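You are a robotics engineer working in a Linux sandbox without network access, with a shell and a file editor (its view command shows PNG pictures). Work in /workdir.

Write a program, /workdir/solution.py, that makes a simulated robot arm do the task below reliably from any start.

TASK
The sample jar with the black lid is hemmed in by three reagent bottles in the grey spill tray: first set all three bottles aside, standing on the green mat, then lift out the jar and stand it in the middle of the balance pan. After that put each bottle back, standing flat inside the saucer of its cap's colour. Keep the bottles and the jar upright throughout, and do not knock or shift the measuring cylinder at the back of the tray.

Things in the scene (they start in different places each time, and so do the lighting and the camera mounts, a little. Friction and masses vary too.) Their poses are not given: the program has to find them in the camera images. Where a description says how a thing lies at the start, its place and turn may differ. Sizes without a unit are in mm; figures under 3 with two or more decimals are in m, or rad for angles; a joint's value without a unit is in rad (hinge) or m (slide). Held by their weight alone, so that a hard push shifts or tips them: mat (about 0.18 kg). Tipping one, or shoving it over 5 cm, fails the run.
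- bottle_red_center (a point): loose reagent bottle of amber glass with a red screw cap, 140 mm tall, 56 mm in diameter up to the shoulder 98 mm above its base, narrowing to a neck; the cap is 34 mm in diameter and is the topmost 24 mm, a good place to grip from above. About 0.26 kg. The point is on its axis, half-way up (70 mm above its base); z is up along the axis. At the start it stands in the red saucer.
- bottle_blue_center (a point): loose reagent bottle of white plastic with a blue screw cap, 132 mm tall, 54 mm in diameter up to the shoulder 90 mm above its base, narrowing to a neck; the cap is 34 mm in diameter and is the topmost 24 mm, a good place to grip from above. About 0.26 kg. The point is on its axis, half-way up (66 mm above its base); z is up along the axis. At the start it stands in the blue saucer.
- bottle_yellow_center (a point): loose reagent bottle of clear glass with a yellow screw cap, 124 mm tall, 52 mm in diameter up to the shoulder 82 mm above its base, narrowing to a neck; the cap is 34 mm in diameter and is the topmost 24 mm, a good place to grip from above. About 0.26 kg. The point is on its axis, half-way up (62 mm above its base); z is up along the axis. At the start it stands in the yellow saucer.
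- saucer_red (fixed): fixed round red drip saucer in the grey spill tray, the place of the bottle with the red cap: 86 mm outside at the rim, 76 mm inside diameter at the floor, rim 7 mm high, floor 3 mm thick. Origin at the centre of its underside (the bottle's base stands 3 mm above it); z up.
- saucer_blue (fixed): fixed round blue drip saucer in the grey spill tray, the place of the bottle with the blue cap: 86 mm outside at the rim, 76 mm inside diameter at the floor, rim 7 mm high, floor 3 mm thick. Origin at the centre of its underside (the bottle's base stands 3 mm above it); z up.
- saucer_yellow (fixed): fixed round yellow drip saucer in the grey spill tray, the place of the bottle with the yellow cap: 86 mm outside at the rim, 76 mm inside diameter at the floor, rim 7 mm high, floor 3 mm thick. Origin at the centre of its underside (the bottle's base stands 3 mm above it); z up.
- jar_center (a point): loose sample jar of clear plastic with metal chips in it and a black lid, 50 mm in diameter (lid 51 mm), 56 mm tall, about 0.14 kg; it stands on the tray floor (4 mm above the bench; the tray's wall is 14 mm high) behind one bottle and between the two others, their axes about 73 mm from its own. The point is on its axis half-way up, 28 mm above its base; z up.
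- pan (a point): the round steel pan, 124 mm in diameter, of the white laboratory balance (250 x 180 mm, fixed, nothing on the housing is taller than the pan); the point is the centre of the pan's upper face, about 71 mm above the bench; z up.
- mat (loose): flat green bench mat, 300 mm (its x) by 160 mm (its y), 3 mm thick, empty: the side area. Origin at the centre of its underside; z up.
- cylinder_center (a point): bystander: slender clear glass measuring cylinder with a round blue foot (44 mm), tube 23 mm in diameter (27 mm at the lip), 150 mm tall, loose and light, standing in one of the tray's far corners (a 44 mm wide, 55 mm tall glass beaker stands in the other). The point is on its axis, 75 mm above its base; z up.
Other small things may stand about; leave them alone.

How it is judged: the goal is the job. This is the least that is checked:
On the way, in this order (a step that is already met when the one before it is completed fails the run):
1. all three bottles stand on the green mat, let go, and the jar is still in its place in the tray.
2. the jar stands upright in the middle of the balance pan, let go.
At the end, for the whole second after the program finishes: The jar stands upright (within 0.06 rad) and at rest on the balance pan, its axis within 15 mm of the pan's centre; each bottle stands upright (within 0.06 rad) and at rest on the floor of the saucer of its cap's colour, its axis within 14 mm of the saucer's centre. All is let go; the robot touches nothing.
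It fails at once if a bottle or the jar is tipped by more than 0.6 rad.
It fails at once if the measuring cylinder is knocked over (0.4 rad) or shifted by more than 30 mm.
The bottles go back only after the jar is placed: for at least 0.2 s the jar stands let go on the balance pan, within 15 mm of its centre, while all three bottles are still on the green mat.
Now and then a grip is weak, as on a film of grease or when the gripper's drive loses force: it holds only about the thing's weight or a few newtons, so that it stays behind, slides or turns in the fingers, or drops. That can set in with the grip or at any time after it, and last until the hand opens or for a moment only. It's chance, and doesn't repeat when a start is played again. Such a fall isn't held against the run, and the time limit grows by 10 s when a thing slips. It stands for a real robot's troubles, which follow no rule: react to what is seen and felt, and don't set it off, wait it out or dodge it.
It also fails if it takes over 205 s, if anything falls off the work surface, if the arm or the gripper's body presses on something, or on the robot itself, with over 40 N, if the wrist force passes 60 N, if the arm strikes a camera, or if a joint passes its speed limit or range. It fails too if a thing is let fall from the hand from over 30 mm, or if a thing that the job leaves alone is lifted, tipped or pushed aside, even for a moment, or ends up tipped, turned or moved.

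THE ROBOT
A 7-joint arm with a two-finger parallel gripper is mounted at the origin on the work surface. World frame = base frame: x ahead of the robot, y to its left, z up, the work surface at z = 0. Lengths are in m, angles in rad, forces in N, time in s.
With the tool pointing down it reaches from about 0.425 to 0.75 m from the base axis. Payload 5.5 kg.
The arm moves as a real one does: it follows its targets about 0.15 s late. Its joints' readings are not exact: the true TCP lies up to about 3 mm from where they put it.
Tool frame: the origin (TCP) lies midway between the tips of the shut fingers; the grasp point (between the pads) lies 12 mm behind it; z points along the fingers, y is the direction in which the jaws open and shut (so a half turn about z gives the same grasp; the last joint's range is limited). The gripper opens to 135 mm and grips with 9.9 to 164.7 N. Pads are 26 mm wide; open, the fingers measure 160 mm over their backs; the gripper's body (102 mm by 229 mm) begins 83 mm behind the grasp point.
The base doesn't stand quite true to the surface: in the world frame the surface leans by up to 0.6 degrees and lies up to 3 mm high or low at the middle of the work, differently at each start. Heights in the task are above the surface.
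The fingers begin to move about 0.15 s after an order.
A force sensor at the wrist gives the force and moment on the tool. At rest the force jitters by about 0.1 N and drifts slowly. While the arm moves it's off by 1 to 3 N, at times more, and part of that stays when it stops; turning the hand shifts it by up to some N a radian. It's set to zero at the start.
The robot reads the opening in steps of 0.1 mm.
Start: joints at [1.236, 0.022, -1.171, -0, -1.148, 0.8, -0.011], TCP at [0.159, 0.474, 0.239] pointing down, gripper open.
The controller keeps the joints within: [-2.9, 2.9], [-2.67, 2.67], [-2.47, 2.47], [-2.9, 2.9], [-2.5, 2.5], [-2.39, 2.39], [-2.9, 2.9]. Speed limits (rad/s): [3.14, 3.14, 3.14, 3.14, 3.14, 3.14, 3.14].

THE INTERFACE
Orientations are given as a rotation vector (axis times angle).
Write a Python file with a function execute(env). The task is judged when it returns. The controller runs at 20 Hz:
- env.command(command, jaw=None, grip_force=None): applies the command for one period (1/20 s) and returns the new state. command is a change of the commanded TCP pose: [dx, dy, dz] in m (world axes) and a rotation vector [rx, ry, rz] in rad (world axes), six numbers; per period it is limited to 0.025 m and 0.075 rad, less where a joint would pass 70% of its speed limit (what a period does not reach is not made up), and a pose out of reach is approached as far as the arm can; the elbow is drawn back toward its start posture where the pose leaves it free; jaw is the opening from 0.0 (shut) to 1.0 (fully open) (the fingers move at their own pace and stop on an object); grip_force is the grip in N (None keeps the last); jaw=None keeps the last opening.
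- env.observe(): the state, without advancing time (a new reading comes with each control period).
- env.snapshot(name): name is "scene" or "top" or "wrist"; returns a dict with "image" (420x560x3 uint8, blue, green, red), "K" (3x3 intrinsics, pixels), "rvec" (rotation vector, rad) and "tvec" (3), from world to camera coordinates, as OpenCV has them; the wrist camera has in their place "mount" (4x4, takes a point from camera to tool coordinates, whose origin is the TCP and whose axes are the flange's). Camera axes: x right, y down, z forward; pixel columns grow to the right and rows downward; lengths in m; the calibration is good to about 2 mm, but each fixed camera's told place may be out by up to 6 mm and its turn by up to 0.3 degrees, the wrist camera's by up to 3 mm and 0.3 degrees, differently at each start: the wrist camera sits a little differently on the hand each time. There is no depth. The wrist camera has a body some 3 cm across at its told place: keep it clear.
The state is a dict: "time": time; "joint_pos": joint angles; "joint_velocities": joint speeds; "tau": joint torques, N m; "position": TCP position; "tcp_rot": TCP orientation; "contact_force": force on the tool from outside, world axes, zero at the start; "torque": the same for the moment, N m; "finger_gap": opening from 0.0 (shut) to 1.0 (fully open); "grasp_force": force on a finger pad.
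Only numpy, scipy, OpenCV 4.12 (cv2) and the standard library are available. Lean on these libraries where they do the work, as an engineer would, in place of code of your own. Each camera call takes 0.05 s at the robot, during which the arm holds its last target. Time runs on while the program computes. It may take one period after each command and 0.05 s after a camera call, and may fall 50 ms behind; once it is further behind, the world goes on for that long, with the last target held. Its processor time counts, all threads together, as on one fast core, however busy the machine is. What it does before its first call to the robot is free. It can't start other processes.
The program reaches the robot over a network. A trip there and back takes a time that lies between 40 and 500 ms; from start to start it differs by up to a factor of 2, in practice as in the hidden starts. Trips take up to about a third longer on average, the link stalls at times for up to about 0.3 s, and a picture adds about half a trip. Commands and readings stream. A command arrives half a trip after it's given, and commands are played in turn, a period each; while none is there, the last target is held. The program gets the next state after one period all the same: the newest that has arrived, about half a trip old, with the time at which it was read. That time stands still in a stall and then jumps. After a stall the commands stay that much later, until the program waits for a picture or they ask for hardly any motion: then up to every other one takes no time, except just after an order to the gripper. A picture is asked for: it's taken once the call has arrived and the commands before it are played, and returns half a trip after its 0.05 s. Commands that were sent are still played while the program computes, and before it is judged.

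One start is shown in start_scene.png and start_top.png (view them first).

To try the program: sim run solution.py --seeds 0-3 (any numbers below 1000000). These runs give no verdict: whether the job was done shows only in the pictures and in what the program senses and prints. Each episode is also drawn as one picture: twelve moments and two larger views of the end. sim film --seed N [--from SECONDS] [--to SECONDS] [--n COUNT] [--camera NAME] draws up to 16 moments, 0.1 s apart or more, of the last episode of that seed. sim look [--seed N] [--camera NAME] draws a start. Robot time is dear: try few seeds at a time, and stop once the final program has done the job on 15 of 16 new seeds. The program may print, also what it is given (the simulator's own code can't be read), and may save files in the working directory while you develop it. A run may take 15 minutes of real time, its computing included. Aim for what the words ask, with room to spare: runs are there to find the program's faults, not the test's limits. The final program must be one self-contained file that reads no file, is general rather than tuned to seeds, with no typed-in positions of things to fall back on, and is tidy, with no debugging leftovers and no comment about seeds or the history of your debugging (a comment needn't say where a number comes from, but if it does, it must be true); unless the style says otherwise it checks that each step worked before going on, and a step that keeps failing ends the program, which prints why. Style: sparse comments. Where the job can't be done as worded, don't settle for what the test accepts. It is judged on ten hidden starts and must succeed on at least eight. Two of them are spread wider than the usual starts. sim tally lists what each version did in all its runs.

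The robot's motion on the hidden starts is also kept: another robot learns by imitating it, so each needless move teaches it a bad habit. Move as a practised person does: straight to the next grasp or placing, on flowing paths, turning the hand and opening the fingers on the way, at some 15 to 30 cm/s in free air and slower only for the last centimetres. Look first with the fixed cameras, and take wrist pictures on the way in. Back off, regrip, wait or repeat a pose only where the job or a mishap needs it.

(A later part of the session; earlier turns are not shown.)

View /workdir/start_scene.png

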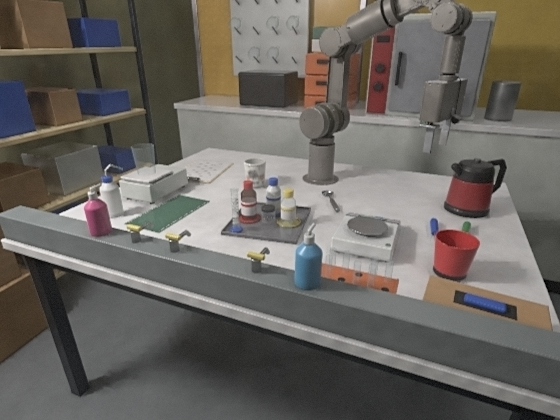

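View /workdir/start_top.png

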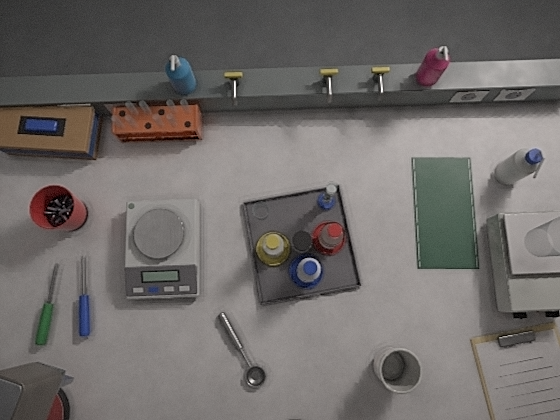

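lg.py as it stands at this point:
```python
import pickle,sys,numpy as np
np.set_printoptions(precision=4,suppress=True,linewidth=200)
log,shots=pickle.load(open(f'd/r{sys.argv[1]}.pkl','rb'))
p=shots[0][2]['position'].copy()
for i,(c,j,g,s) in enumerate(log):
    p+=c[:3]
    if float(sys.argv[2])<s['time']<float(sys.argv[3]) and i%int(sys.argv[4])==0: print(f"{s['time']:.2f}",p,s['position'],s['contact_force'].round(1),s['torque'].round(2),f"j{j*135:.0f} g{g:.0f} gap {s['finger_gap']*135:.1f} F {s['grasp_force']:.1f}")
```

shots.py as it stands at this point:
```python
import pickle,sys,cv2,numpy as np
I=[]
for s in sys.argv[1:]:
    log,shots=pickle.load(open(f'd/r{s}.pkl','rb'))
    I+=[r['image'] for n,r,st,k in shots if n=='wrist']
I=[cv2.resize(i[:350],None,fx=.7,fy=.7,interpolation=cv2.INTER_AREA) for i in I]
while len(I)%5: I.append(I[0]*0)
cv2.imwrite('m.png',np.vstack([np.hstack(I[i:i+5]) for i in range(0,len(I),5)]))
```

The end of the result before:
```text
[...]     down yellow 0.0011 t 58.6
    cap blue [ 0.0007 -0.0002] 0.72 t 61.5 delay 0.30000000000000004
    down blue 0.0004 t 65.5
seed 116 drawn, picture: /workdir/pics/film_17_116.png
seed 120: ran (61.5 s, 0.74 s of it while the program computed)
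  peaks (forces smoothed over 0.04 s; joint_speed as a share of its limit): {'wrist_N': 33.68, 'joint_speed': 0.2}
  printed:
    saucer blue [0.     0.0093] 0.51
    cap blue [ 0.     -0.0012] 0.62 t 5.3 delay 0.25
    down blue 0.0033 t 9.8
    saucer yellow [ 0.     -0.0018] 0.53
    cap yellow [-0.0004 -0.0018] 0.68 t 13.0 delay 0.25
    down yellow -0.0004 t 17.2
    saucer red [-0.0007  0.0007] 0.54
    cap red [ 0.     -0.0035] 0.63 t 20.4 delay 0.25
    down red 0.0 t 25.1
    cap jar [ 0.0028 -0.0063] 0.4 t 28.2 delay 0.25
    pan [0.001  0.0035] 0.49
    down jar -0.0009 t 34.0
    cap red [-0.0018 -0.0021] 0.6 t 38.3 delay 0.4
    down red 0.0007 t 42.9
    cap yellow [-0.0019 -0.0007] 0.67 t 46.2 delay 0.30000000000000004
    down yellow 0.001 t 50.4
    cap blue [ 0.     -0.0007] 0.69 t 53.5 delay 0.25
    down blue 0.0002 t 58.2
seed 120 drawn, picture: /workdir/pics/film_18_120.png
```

```bash
cd /workdir; python3 lg.py 1 5 6.6 1; echo; python3 lg.py 7 44.4 46 1; echo; python3 lg.py 116 20.4 21.6 1; echo;  python3 lg.py 116 23.7 25 1; echo; python3 lg.py 116 34 43 5; python3 shots.py 1 7 116
```

View /workdir/m.png

```text
5.03 [0.56   0.1864 0.111 ] [0.5601 0.187  0.112 ] [-1.7 -0.2  0.1] [0.02 0.03 0.01] j0 g14 gap 62.0 F 0.0
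5.08 [0.56   0.1864 0.111 ] [0.5602 0.187  0.1118] [-1.7  0.1  0.1] [0.01 0.02 0.02] j0 g14 gap 61.2 F 0.0
5.13 [0.56   0.1864 0.111 ] [0.5602 0.187  0.1118] [-1.5 -0.   0.2] [0.02 0.02 0.  ] j0 g14 gap 55.2 F 0.0
5.18 [0.56   0.1864 0.111 ] [0.5602 0.187  0.1117] [-1.6  0.   0.3] [ 0.01  0.04 -0.02] j0 g14 gap 46.5 F 0.0
5.23 [0.56   0.1864 0.111 ] [0.5602 0.187  0.1117] [-2.   0.9  1.4] [ 0.55  0.11 -0.02] j0 g14 gap 36.8 F 1.5
5.29 [0.56   0.1864 0.111 ] [0.5602 0.187  0.1117] [-2.   0.5 -1.3] [0.07 0.05 0.  ] j0 g14 gap 33.7 F 14.0
5.34 [0.56   0.1864 0.1112] [0.5602 0.187  0.1117] [-1.6  0.4 -1. ] [0.07 0.03 0.  ] j0 g14 gap 33.7 F 14.0
5.39 [0.56   0.1864 0.1119] [0.5602 0.187  0.1117] [-1.7  0.2 -1. ] [0.05 0.02 0.01] j0 g14 gap 33.7 F 14.0
5.43 [0.56   0.1864 0.1135] [0.5602 0.187  0.1117] [-1.9  1.3 -0.6] [ 0.45  0.08 -0.01] j0 g14 gap 33.7 F 14.0
5.47 [0.56   0.1864 0.1165] [0.5602 0.187  0.1117] [-1.7 -0.5 -0.2] [-0.05  0.03  0.  ] j0 g14 gap 33.7 F 10.2
5.54 [0.56   0.1864 0.121 ] [0.5602 0.187  0.1117] [-1.4 -0.1  0.1] [-0.03  0.03  0.01] j0 g14 gap 33.7 F 9.3
5.59 [0.5599 0.1865 0.127 ] [0.5602 0.187  0.1117] [-1.5 -0.2 -0. ] [-0.03  0.01  0.01] j0 g14 gap 33.7 F 9.3
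5.63 [0.5596 0.1868 0.1344] [0.5602 0.187  0.1117] [-1.5 -0.3  0.1] [-0.05  0.03  0.01] j0 g14 gap 33.7 F 9.3
5.69 [0.5582 0.1881 0.1428] [0.5602 0.187  0.1117] [-2.6 -0.7 -1.7] [-0.04  0.13 -0.01] j0 g14 gap 33.7 F 9.3
5.72 [0.555  0.1912 0.1514] [0.5609 0.1872 0.1125] [-2.9 -0.5 -2.8] [-0.06  0.18  0.01] j0 g14 gap 33.7 F 9.3
5.79 [0.5495 0.1965 0.1592] [0.5622 0.1877 0.1173] [-1.4 -0.1 -2.4] [-0.04  0.01 -0.  ] j0 g14 gap 33.7 F 9.3
5.84 [0.5421 0.2036 0.1654] [0.5619 0.1876 0.1227] [-1.  -0.1 -1.5] [-0.02 -0.04  0.02] j0 g14 gap 33.5 F 9.3
5.89 [0.5336 0.2118 0.1699] [0.5608 0.1872 0.1289] [-1.4  0.1 -1.3] [ 0.04 -0.05  0.01] j0 g14 gap 32.6 F 8.6
5.94 [0.5246 0.2204 0.1731] [0.5589 0.1871 0.1357] [-0.9 -1.4 -1.3] [-0.13 -0.09  0.01] j0 g14 gap 14.1 F 0.0
5.97 [0.5192 0.2256 0.175 ] [0.5576 0.1878 0.1396] [-1.3 -1.9 -1. ] [-0.15 -0.11  0.01] j0 g14 gap 8.4 F 0.0
6.03 [0.5165 0.2282 0.176 ] [0.5521 0.1927 0.1506] [-0.4 -2.2  1.2] [-0.14 -0.12  0.01] j0 g14 gap 2.0 F 0.0
6.08 [0.5156 0.2291 0.1763] [0.546  0.1991 0.1582] [ 0.1 -1.5  1.3] [-0.08 -0.1   0.01] j0 g14 gap 0.7 F 0.0
6.14 [0.5156 0.229  0.1765] [0.538  0.2082 0.166 ] [-2.1  0.7  0.6] [ 0.04  0.11 -0.01] j62 g14 gap 0.4 F 0.0
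6.18 [0.5157 0.2289 0.1771] [0.5331 0.2145 0.171 ] [-2.5  1.   0.9] [0.12 0.12 0.01] j62 g14 gap 0.4 F 0.0
6.24 [0.5162 0.2284 0.1785] [0.5277 0.2216 0.1762] [-2.5  1.9  2. ] [ 0.17  0.11 -0.01] j62 g14 gap 0.4 F 0.0
6.28 [0.5175 0.2271 0.1806] [0.5244 0.2249 0.1779] [-2.5  1.1  0.9] [0.15 0.13 0.  ] j62 g14 gap 0.4 F 0.0
6.34 [0.5201 0.2246 0.1828] [0.5211 0.2274 0.1786] [-2.8  0.7 -0. ] [0.09 0.09 0.  ] j62 g14 gap 0.4 F 0.0
6.38 [0.5238 0.2209 0.1844] [0.5196 0.2281 0.1787] [-2.4  0.5 -0.3] [0.08 0.1  0.01] j62 g14 gap 1.3 F 0.0
6.44 [0.5285 0.2163 0.1853] [0.5184 0.2283 0.179 ] [-1.7  0.7  0.4] [0.08 0.04 0.01] j62 g14 gap 8.7 F 0.0
6.48 [0.5334 0.2115 0.1853] [0.5176 0.2279 0.1789] [-1.4  0.2 -0.5] [0.06 0.02 0.  ] j62 g14 gap 16.0 F 0.0
6.53 [0.5378 0.2071 0.1845] [0.5164 0.2274 0.1791] [-2.6  1.  -2.2] [0.17 0.18 0.01] j62 g14 gap 23.9 F 0.0
6.58 [0.5414 0.2036 0.1829] [0.5169 0.2255 0.1818] [-3.8  0.6  0.3] [0.08 0.22 0.03] j62 g14 gap 35.5 F 0.0

44.43 [0.4243 0.4011 0.1094] [0.4246 0.4014 0.1121] [-0.2 -1.  -0.3] [-0.02  0.03  0.01] j0 g14 gap 62.0 F 0.0
44.48 [0.4243 0.4011 0.1094] [0.4246 0.4014 0.1112] [-0.1 -1.  -0. ] [0.01 0.04 0.02] j0 g14 gap 62.0 F 0.0
44.54 [0.4243 0.4011 0.1094] [0.4246 0.4014 0.1107] [-0.1 -1.  -0.2] [0.   0.01 0.02] j0 g14 gap 62.0 F 0.0
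44.58 [0.4243 0.4011 0.1094] [0.4246 0.4014 0.1105] [-0.1 -1.1 -0.1] [0.01 0.02 0.02] j0 g14 gap 59.7 F 0.0
44.63 [0.4243 0.4011 0.1094] [0.4246 0.4014 0.1103] [-0.2 -1.   0. ] [-0.01  0.01  0.  ] j0 g14 gap 51.0 F 0.0
44.68 [0.4243 0.4011 0.1094] [0.4246 0.4014 0.1103] [-0.1 -1.1 -0. ] [0.01 0.03 0.  ] j0 g14 gap 41.7 F 0.0
44.73 [0.4243 0.4011 0.1094] [0.4246 0.4014 0.1102] [ 0.6 -1.6 -1.5] [-0.25 -0.08  0.01] j0 g14 gap 33.7 F 13.9
44.78 [0.4243 0.4011 0.1096] [0.4246 0.4014 0.1102] [-0.  -1.1  0.8] [-0.07 -0.03  0.02] j0 g14 gap 33.7 F 14.0
44.84 [0.4243 0.4011 0.1102] [0.4246 0.4014 0.1102] [-0.  -1.2  1.4] [-0.06 -0.02  0.02] j0 g14 gap 33.7 F 14.0
44.88 [0.4243 0.4011 0.1119] [0.4246 0.4015 0.1102] [-0.1 -0.6  0.8] [0.16 0.01 0.01] j0 g14 gap 33.7 F 14.0
44.94 [0.4243 0.4011 0.1149] [0.4246 0.4014 0.1101] [-0.3 -0.8  1.3] [0.15 0.03 0.02] j0 g14 gap 33.7 F 14.0
44.99 [0.4243 0.4011 0.1194] [0.4246 0.4014 0.1101] [-0.2 -0.9  1.4] [0.16 0.01 0.01] j0 g14 gap 33.7 F 14.0
45.04 [0.4243 0.401  0.1254] [0.4246 0.4014 0.1101] [-0.2 -0.7  1.3] [ 0.15  0.   -0.  ] j0 g14 gap 33.7 F 14.0
45.08 [0.4244 0.4005 0.1328] [0.4246 0.4014 0.1101] [-0.1 -0.7  1.2] [0.17 0.01 0.  ] j0 g14 gap 33.7 F 14.0
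45.13 [0.4247 0.3987 0.1413] [0.4246 0.4014 0.1101] [-0.1 -0.9  1.4] [0.16 0.   0.01] j0 g14 gap 33.7 F 14.0
45.18 [0.4254 0.3945 0.15  ] [0.4246 0.4014 0.1101] [-0.1 -0.8  1.2] [0.15 0.01 0.  ] j0 g14 gap 33.7 F 14.0
45.23 [0.4266 0.3872 0.158 ] [0.4246 0.4014 0.1101] [-0.1 -0.8  1.3] [0.16 0.01 0.02] j0 g14 gap 33.7 F 14.0
45.28 [0.4283 0.3773 0.1645] [0.4248 0.4016 0.1103] [-1.  -1.5 -2.9] [0.05 0.12 0.01] j0 g14 gap 33.7 F 14.0
45.34 [0.4302 0.3658 0.1693] [0.4259 0.4026 0.1133] [-0.  -0.2 -2.9] [0.05 0.01 0.03] j0 g14 gap 33.6 F 14.0
45.38 [0.4323 0.3535 0.1727] [0.4261 0.4028 0.1172] [-0.1 -0.5 -1.8] [ 0.07 -0.03  0.02] j0 g14 gap 33.6 F 14.0
45.44 [0.4344 0.341  0.175 ] [0.4254 0.4022 0.1239] [ 0.1 -1.7 -1.2] [ 0.07 -0.05  0.01] j0 g14 gap 33.2 F 14.0
45.49 [0.4365 0.3283 0.1766] [0.4243 0.4011 0.1303] [-0.7  0.6 -1.6] [0.4  0.07 0.01] j0 g14 gap 26.6 F 0.6
45.53 [0.4378 0.3206 0.1776] [0.424  0.399  0.1369] [-1.2  0.1 -1.4] [0.18 0.1  0.01] j0 g14 gap 11.8 F 0.0
45.59 [0.4384 0.3168 0.1781] [0.4247 0.3931 0.1468] [-1.  -1.2 -0.2] [0.19 0.06 0.02] j0 g14 gap 3.4 F 0.0
45.64 [0.4386 0.3156 0.1782] [0.4262 0.3854 0.1549] [ 0.  -0.6  0.8] [0.17 0.05 0.  ] j0 g14 gap 1.2 F 0.0
45.69 [0.4386 0.3157 0.1784] [0.4288 0.3761 0.1627] [-0.7 -2.2 -0.8] [ 0.01  0.11 -0.  ] j62 g14 gap 0.4 F 0.0
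45.73 [0.4385 0.316  0.1789] [0.4318 0.3679 0.1691] [ 0.4 -0.3  1.5] [ 0.11 -0.04  0.01] j62 g14 gap 0.4 F 0.0
45.78 [0.4383 0.3172 0.1798] [0.4345 0.3564 0.1745] [ 0.5 -0.3  1.4] [ 0.05 -0.05 -0.  ] j62 g14 gap 0.4 F 0.0
45.84 [0.4379 0.3198 0.1811] [0.436  0.3423 0.1782] [ 0.6 -2.7  1. ] [-0.15 -0.03 -0.  ] j62 g14 gap 0.4 F 0.0
45.88 [0.4371 0.3239 0.1823] [0.4365 0.3337 0.1798] [ 0.2 -2.3  1.3] [-0.18 -0.02 -0.  ] j62 g14 gap 0.4 F 0.0
45.93 [0.4361 0.3297 0.1832] [0.4366 0.3257 0.1807] [ 0.2 -2.5  0.5] [-0.2  -0.    0.01] j62 g14 gap 0.4 F 0.0
45.98 [0.4348 0.3369 0.1838] [0.437  0.3209 0.1808] [-0.6 -2.4  0.4] [-0.17  0.03  0.  ] j62 g14 gap 0.4 F 0.0

20.42 [ 0.6735 -0.0336  0.127 ] [ 0.673  -0.0332  0.1255] [-1.2 -0.9 -0.4] [ 0.04  0.04 -0.01] j0 g14 gap 62.0 F 0.0
20.47 [ 0.6735 -0.0336  0.127 ] [ 0.6733 -0.0332  0.1259] [-0.7 -0.9  0.4] [ 0.04 -0.02  0.02] j0 g14 gap 61.2 F 0.0
20.52 [ 0.6735 -0.0336  0.127 ] [ 0.6735 -0.0332  0.1264] [-0.9 -0.9  0.5] [ 0.03 -0.01  0.  ] j0 g14 gap 55.2 F 0.0
20.56 [ 0.6735 -0.0336  0.127 ] [ 0.6737 -0.0332  0.1268] [-1.  -1.2  0.3] [ 0.05 -0.01 -0.01] j0 g14 gap 48.1 F 0.0
20.61 [ 0.6735 -0.0336  0.127 ] [ 0.6738 -0.0332  0.127 ] [-1.1 -1.1  0.5] [ 0.29 -0.01 -0.01] j0 g14 gap 38.5 F 0.9
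20.67 [ 0.6735 -0.0336  0.127 ] [ 0.6739 -0.0332  0.1272] [-1.  -1.3 -1.9] [ 0.01 -0.01 -0.  ] j0 g14 gap 33.7 F 13.9
20.72 [ 0.6735 -0.0336  0.1272] [ 0.6739 -0.0332  0.1273] [-1.  -1.2 -1.8] [ 0.03 -0.   -0.01] j0 g14 gap 33.7 F 13.9
20.77 [ 0.6735 -0.0336  0.1279] [ 0.674  -0.0332  0.1273] [-0.9 -1.2 -1.8] [ 0.01  0.   -0.01] j0 g14 gap 33.7 F 13.9
20.82 [ 0.6735 -0.0336  0.1295] [ 0.674  -0.0332  0.1273] [-0.9 -1.1 -1.9] [ 0.01 -0.   -0.02] j0 g14 gap 33.7 F 13.9
20.87 [ 0.6735 -0.0336  0.1326] [ 0.6741 -0.0332  0.1274] [-0.9 -1.8 -1.1] [-0.03 -0.01 -0.01] j0 g14 gap 33.7 F 14.0
20.92 [ 0.6735 -0.0336  0.1371] [ 0.6741 -0.0332  0.1275] [-1.  -1.5 -1.2] [0.02 0.01 0.  ] j0 g14 gap 33.7 F 14.0
20.97 [ 0.6734 -0.0335  0.143 ] [ 0.6741 -0.0332  0.1275] [-1.  -1.3 -1.3] [ 0.04 -0.   -0.  ] j0 g14 gap 33.7 F 14.0
21.02 [ 0.6734 -0.0332  0.1505] [ 0.6741 -0.0332  0.1275] [-0.9 -1.  -1.1] [ 0.03 -0.   -0.  ] j0 g14 gap 33.7 F 14.0
21.07 [ 0.6731 -0.0322  0.1593] [ 0.6741 -0.0332  0.1275] [-0.8 -1.1 -1.5] [ 0.05 -0.01 -0.  ] j0 g14 gap 33.7 F 14.0
21.11 [ 0.6724 -0.0297  0.1691] [ 0.6748 -0.0333  0.1284] [-1.9 -1.3 -3. ] [ 0.06  0.14 -0.01] j0 g14 gap 33.7 F 14.0
21.17 [ 0.6711 -0.0248  0.1791] [ 0.6759 -0.0333  0.1327] [-0.7 -1.2 -2.8] [ 0.04 -0.03  0.  ] j0 g14 gap 33.6 F 14.0
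21.21 [ 0.6692 -0.0174  0.1883] [ 0.6758 -0.0333  0.1374] [-0.6 -1.  -2.4] [ 0.03 -0.05 -0.01] j0 g14 gap 33.5 F 14.0
21.27 [ 0.6668 -0.0078  0.196 ] [ 0.6751 -0.0333  0.1457] [-0.6 -0.5 -1.4] [ 0.03 -0.01  0.  ] j0 g14 gap 32.9 F 13.9
21.32 [0.6641 0.0031 0.2019] [ 0.6746 -0.0332  0.154 ] [-0.6 -0.6  0.4] [ 0.06 -0.01 -0.01] j0 g14 gap 17.9 F 0.0
21.37 [0.6626 0.0097 0.2054] [ 0.674  -0.0325  0.1628] [-0.4 -2.  -0.2] [-0.15  0.02 -0.01] j0 g14 gap 6.2 F 0.0
21.41 [0.6618 0.013  0.2072] [ 0.6733 -0.0302  0.1705] [-0.6 -2.  -0.6] [-0.12 -0.04 -0.02] j0 g14 gap 2.6 F 0.0
21.46 [0.6615 0.0141 0.2078] [ 0.672  -0.025   0.1797] [-0.3 -1.8  0.2] [-0.15 -0.06  0.  ] j0 g14 gap 1.0 F 0.0
21.52 [0.6616 0.0139 0.2078] [ 0.6695 -0.0157  0.1896] [-1.3 -1.9  0.7] [-0.01 -0.02 -0.02] j62 g14 gap 0.4 F 0.0
21.56 [0.6617 0.0132 0.2078] [ 0.6676 -0.0081  0.1955] [-1.  -0.9  1. ] [ 0.12  0.01 -0.01] j62 g14 gap 0.4 F 0.0

23.72 [ 0.6734 -0.0355  0.127 ] [ 0.673  -0.0351  0.1258] [-0.9 -1.1  0. ] [ 0.04 -0.01 -0.01] j0 g14 gap 62.0 F 0.0
23.76 [ 0.6734 -0.0355  0.127 ] [ 0.673  -0.0351  0.1255] [-0.6 -1.  -0.6] [ 0.04 -0.09 -0.01] j0 g14 gap 62.0 F 0.0
23.82 [ 0.6734 -0.0355  0.127 ] [ 0.6733 -0.0351  0.1259] [-1.1 -0.5  0.1] [ 0.08 -0.02 -0.  ] j0 g14 gap 61.7 F 0.0
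23.85 [ 0.6734 -0.0355  0.127 ] [ 0.6735 -0.0353  0.1263] [-1.1 -0.8  0.2] [ 0.04 -0.02 -0.  ] j0 g14 gap 58.8 F 0.0
23.92 [ 0.6734 -0.0355  0.127 ] [ 0.6737 -0.0357  0.1268] [-0.7 -1.2  0.1] [ 0.02  0.01 -0.  ] j0 g14 gap 48.1 F 0.0
23.97 [ 0.6734 -0.0355  0.127 ] [ 0.6738 -0.0358  0.1271] [-1.  -0.7  0.2] [ 0.03 -0.   -0.01] j0 g14 gap 38.5 F 0.0
24.02 [ 0.6734 -0.0355  0.127 ] [ 0.6739 -0.0358  0.1272] [-1.2 -0.9 -1.8] [ 0.11  0.01 -0.  ] j0 g14 gap 33.7 F 13.9
24.06 [ 0.6734 -0.0355  0.1272] [ 0.6739 -0.0358  0.1272] [-1.1 -1.2 -2. ] [-0.   -0.01 -0.01] j0 g14 gap 33.7 F 13.9
24.12 [ 0.6734 -0.0355  0.1279] [ 0.674  -0.0358  0.1273] [-1.  -1.1 -1.9] [ 0.02  0.   -0.01] j0 g14 gap 33.7 F 13.9
24.17 [ 0.6734 -0.0355  0.1295] [ 0.6741 -0.0358  0.1273] [-0.9 -0.9 -1.7] [ 0.03 -0.01 -0.  ] j0 g14 gap 33.7 F 13.9
24.22 [ 0.6734 -0.0355  0.1326] [ 0.6741 -0.0358  0.1274] [-1.1 -1.4 -0.9] [0.04 0.01 0.  ] j0 g14 gap 33.7 F 14.0
24.27 [ 0.6734 -0.0355  0.1371] [ 0.6741 -0.0358  0.1274] [-1.  -1.1 -1.2] [ 0.08  0.01 -0.02] j0 g14 gap 33.7 F 14.0
24.31 [ 0.6734 -0.0354  0.143 ] [ 0.6741 -0.0358  0.1274] [-1.  -0.8 -1.2] [ 0.12 -0.02 -0.01] j0 g14 gap 33.7 F 14.0
24.37 [ 0.6733 -0.0352  0.1505] [ 0.6741 -0.0358  0.1274] [-0.9 -0.9 -1.1] [ 0.09 -0.03  0.  ] j0 g14 gap 33.7 F 14.0
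24.42 [ 0.673  -0.0341  0.1593] [ 0.6741 -0.0358  0.1274] [-1.9 -0.7 -2. ] [ 0.12  0.13 -0.01] j0 g14 gap 33.7 F 14.0
24.47 [ 0.6723 -0.0316  0.1691] [ 0.6753 -0.0359  0.129 ] [-0.4 -0.7 -2.8] [ 0.1  -0.07  0.  ] j0 g14 gap 33.7 F 14.0
24.51 [ 0.671  -0.0267  0.1791] [ 0.6758 -0.0359  0.1322] [-0.3 -1.3 -2.6] [ 0.03 -0.07  0.02] j0 g14 gap 33.6 F 14.0
24.57 [ 0.6691 -0.0193  0.1883] [ 0.6752 -0.0359  0.1386] [-0.9 -1.2 -2.4] [ 0.04 -0.   -0.02] j0 g14 gap 33.5 F 14.0
24.61 [ 0.6667 -0.0098  0.196 ] [ 0.6747 -0.0358  0.1445] [-0.9 -1.3 -1.8] [ 0.02 -0.   -0.01] j0 g14 gap 33.1 F 13.9
24.67 [0.6641 0.0012 0.2019] [ 0.6742 -0.0358  0.1542] [-0.8 -1.1  0.3] [ 0.05 -0.02 -0.  ] j0 g14 gap 17.8 F 0.0
24.72 [0.6626 0.0078 0.2054] [ 0.6737 -0.0351  0.163 ] [-0.8 -3.1 -0.9] [-0.13 -0.   -0.01] j0 g14 gap 6.2 F 0.0
24.77 [0.6618 0.011  0.2072] [ 0.6728 -0.0321  0.1722] [-0.9 -2.5  0.4] [-0.15 -0.06 -0.01] j0 g14 gap 2.2 F 0.0
24.82 [0.6615 0.0121 0.2078] [ 0.6714 -0.0264  0.1813] [-0.7 -2.6  0.3] [-0.13 -0.06 -0.01] j0 g14 gap 0.7 F 0.0
24.86 [0.6616 0.012  0.2078] [ 0.6696 -0.0197  0.1883] [-1.  -0.7  1.1] [-0.05 -0.02 -0.01] j62 g14 gap 0.4 F 0.0
24.92 [0.6617 0.0113 0.2078] [ 0.6671 -0.0091  0.1966] [-1.1 -0.1  1.2] [0.15 0.03 0.  ] j62 g14 gap 0.4 F 0.0
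24.97 [0.6621 0.0097 0.2078] [ 0.6652 -0.0012  0.2017] [-0.9  0.4  0.8] [ 0.21  0.04 -0.01] j62 g14 gap 0.4 F 0.0

34.02 [0.7097 0.0486 0.1047] [0.7101 0.049  0.1058] [-1.9 -0.3  0.5] [ 0.05 -0.05 -0.01] j79 g14 gap 79.0 F 0.0
34.27 [0.71   0.0489 0.1034] [0.7105 0.049  0.1054] [-2.2 -0.4  0.2] [ 0.06 -0.05 -0.02] j79 g14 gap 79.0 F 0.0
34.52 [0.7104 0.0494 0.1014] [0.7113 0.049  0.1046] [-1.8 -0.7  0.7] [ 0.06 -0.05 -0.02] j79 g14 gap 79.0 F 0.0
34.76 [0.7109 0.0499 0.0993] [0.7125 0.0491 0.1034] [-2.8 -0.7  0.5] [ 0.06 -0.01 -0.01] j79 g14 gap 79.0 F 0.0
35.02 [0.7114 0.0505 0.0971] [0.7129 0.0491 0.1011] [-2.3 -1.1 -0.1] [ 0.07 -0.02 -0.01] j79 g14 gap 79.0 F 0.0
35.27 [0.7118 0.051  0.0947] [0.7135 0.0492 0.0989] [-0.8 -0.9  0.2] [ 0.05  0.   -0.  ] j79 g14 gap 79.0 F 0.0
35.52 [0.7123 0.0515 0.0921] [0.714  0.0492 0.0966] [-1.6 -1.2  0.3] [ 0.06 -0.   -0.02] j79 g14 gap 79.0 F 0.0
35.77 [0.7127 0.052  0.0892] [0.7144 0.0492 0.094 ] [-0.8 -1.3 -0.1] [ 0.05  0.   -0.01] j79 g14 gap 79.0 F 0.0
36.02 [0.7132 0.0525 0.0859] [0.7148 0.0492 0.0912] [-0.8 -0.6 -0.3] [ 0.04  0.   -0.01] j79 g14 gap 79.0 F 0.0
36.27 [0.7136 0.0531 0.082 ] [0.715  0.0493 0.088 ] [-0.5 -0.4  0.4] [ 0.02  0.02 -0.01] j79 g14 gap 79.0 F 0.0
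36.42 [0.7141 0.0536 0.0768] [0.7152 0.0493 0.0857] [-0.1 -0.4  0.9] [ 0.02 -0.01  0.02] j79 g14 gap 79.0 F 0.0
36.76 [0.7145 0.054  0.0675] [0.7152 0.0493 0.0804] [-0.1 -0.3  0.4] [ 0.02 -0.01  0.01] j79 g14 gap 79.0 F 0.0
37.01 [0.7145 0.0541 0.0439] [0.7152 0.0493 0.0769] [-0.2 -0.5  0.3] [ 0.02 -0.01 -0.01] j79 g14 gap 79.0 F 0.0
37.27 [0.7145 0.0541 0.04  ] [0.7144 0.0492 0.0644] [-0.1  0.1  0.5] [ 0.02 -0.    0.01] j79 g14 gap 79.0 F 0.0
37.51 [0.7145 0.0541 0.04  ] [0.7143 0.0505 0.0442] [-0.2 -0.1 -1. ] [0.   0.01 0.  ] j0 g14 gap 79.0 F 0.0
37.75 [0.7145 0.0541 0.04  ] [0.7149 0.0527 0.0409] [0.2 0.2 0.2] [ 0.01 -0.01 -0.  ] j0 g14 gap 73.5 F 0.0
38.02 [0.7145 0.0541 0.0409] [0.7151 0.0532 0.0407] [ 0.2 -0.7  1.4] [-0.13 -0.02  0.01] j0 g14 gap 50.6 F 14.0
38.27 [0.7144 0.0538 0.0635] [0.7156 0.0533 0.0407] [-0.5 -0.1  2.4] [-0.01  0.25  0.03] j0 g14 gap 50.6 F 14.0
38.51 [0.7051 0.0338 0.1121] [0.7159 0.0545 0.045 ] [ 1.  -0.3 -2.3] [ 0.01 -0.1  -0.  ] j0 g14 gap 50.6 F 14.0
38.77 [ 0.6801 -0.02    0.1343] [0.7106 0.051  0.0849] [ 1.1  2.7 -1. ] [ 0.21 -0.07  0.01] j0 g14 gap 50.6 F 14.0
39.01 [ 0.6528 -0.0788  0.137 ] [0.6962 0.0096 0.1301] [1.5 1.  0.1] [ 0.03 -0.14  0.  ] j0 g14 gap 50.6 F 14.0
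39.25 [ 0.6254 -0.1377  0.137 ] [ 0.6674 -0.0462  0.1412] [ 0.1  0.4 -0.6] [ 0.01 -0.02 -0.  ] j0 g14 gap 50.6 F 14.0
39.52 [ 0.598  -0.1967  0.137 ] [ 0.6382 -0.109   0.1421] [ 0.3 -0.3 -0.1] [ 0.   -0.02 -0.  ] j0 g14 gap 50.6 F 14.0
39.77 [ 0.5707 -0.2553  0.137 ] [ 0.6109 -0.1678  0.1422] [ 1.6 -0.8 -1.7] [-0.   -0.01  0.01] j0 g14 gap 50.6 F 14.0
40.02 [ 0.5488 -0.3025  0.137 ] [ 0.5836 -0.2267  0.1422] [-0.3 -1.2 -1.3] [-0.   -0.01 -0.  ] j0 g14 gap 50.6 F 14.0
40.26 [ 0.5381 -0.3255  0.137 ] [ 0.5589 -0.2792  0.1422] [-0.7 -0.2 -0.7] [-0.07  0.02 -0.  ] j0 g14 gap 50.6 F 14.0
40.52 [ 0.5372 -0.3275  0.137 ] [ 0.5402 -0.3147  0.142 ] [ 0.2 -1.  -0. ] [-0.14 -0.04  0.  ] j0 g14 gap 50.6 F 14.0
41.02 [ 0.5407 -0.3287  0.133 ] [ 0.5368 -0.3266  0.1374] [-0.1  0.3 -0.9] [-0.02 -0.02  0.01] j0 g14 gap 50.6 F 14.0
41.27 [ 0.548  -0.3312  0.1154] [ 0.5397 -0.3285  0.1342] [-0.5  0.2 -0.2] [ 0.01 -0.01  0.  ] j0 g14 gap 50.6 F 14.0
41.52 [ 0.5481 -0.3312  0.1114] [ 0.5486 -0.334   0.1212] [ 0.5  0.2 -0.5] [-0.   -0.05  0.01] j0 g14 gap 50.6 F 14.0
41.77 [ 0.5481 -0.3312  0.1089] [ 0.5487 -0.3328  0.1141] [ 0.1  0.4 -0.5] [ 0.02 -0.02  0.01] j0 g14 gap 50.6 F 14.0
42.01 [ 0.5481 -0.3312  0.1064] [ 0.5484 -0.3313  0.1103] [ 0.1  0.1 -0.9] [ 0.   -0.01  0.  ] j0 g14 gap 50.6 F 14.0
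42.27 [ 0.5481 -0.3312  0.1039] [ 0.5483 -0.331   0.1074] [-0.   0.2 -0.8] [ 0.01 -0.01  0.01] j0 g14 gap 50.6 F 14.0
42.52 [ 0.5481 -0.3312  0.1024] [ 0.5481 -0.3309  0.1063] [-4.2  3.7 24. ] [ 0.81  1.11 -0.04] j0 g14 gap 50.6 F 14.0
42.76 [ 0.5481 -0.3312  0.1024] [ 0.5481 -0.3309  0.1055] [-6.5  2.3 29.4] [ 0.54  1.77 -0.01] j79 g14 gap 50.6 F 14.0
```

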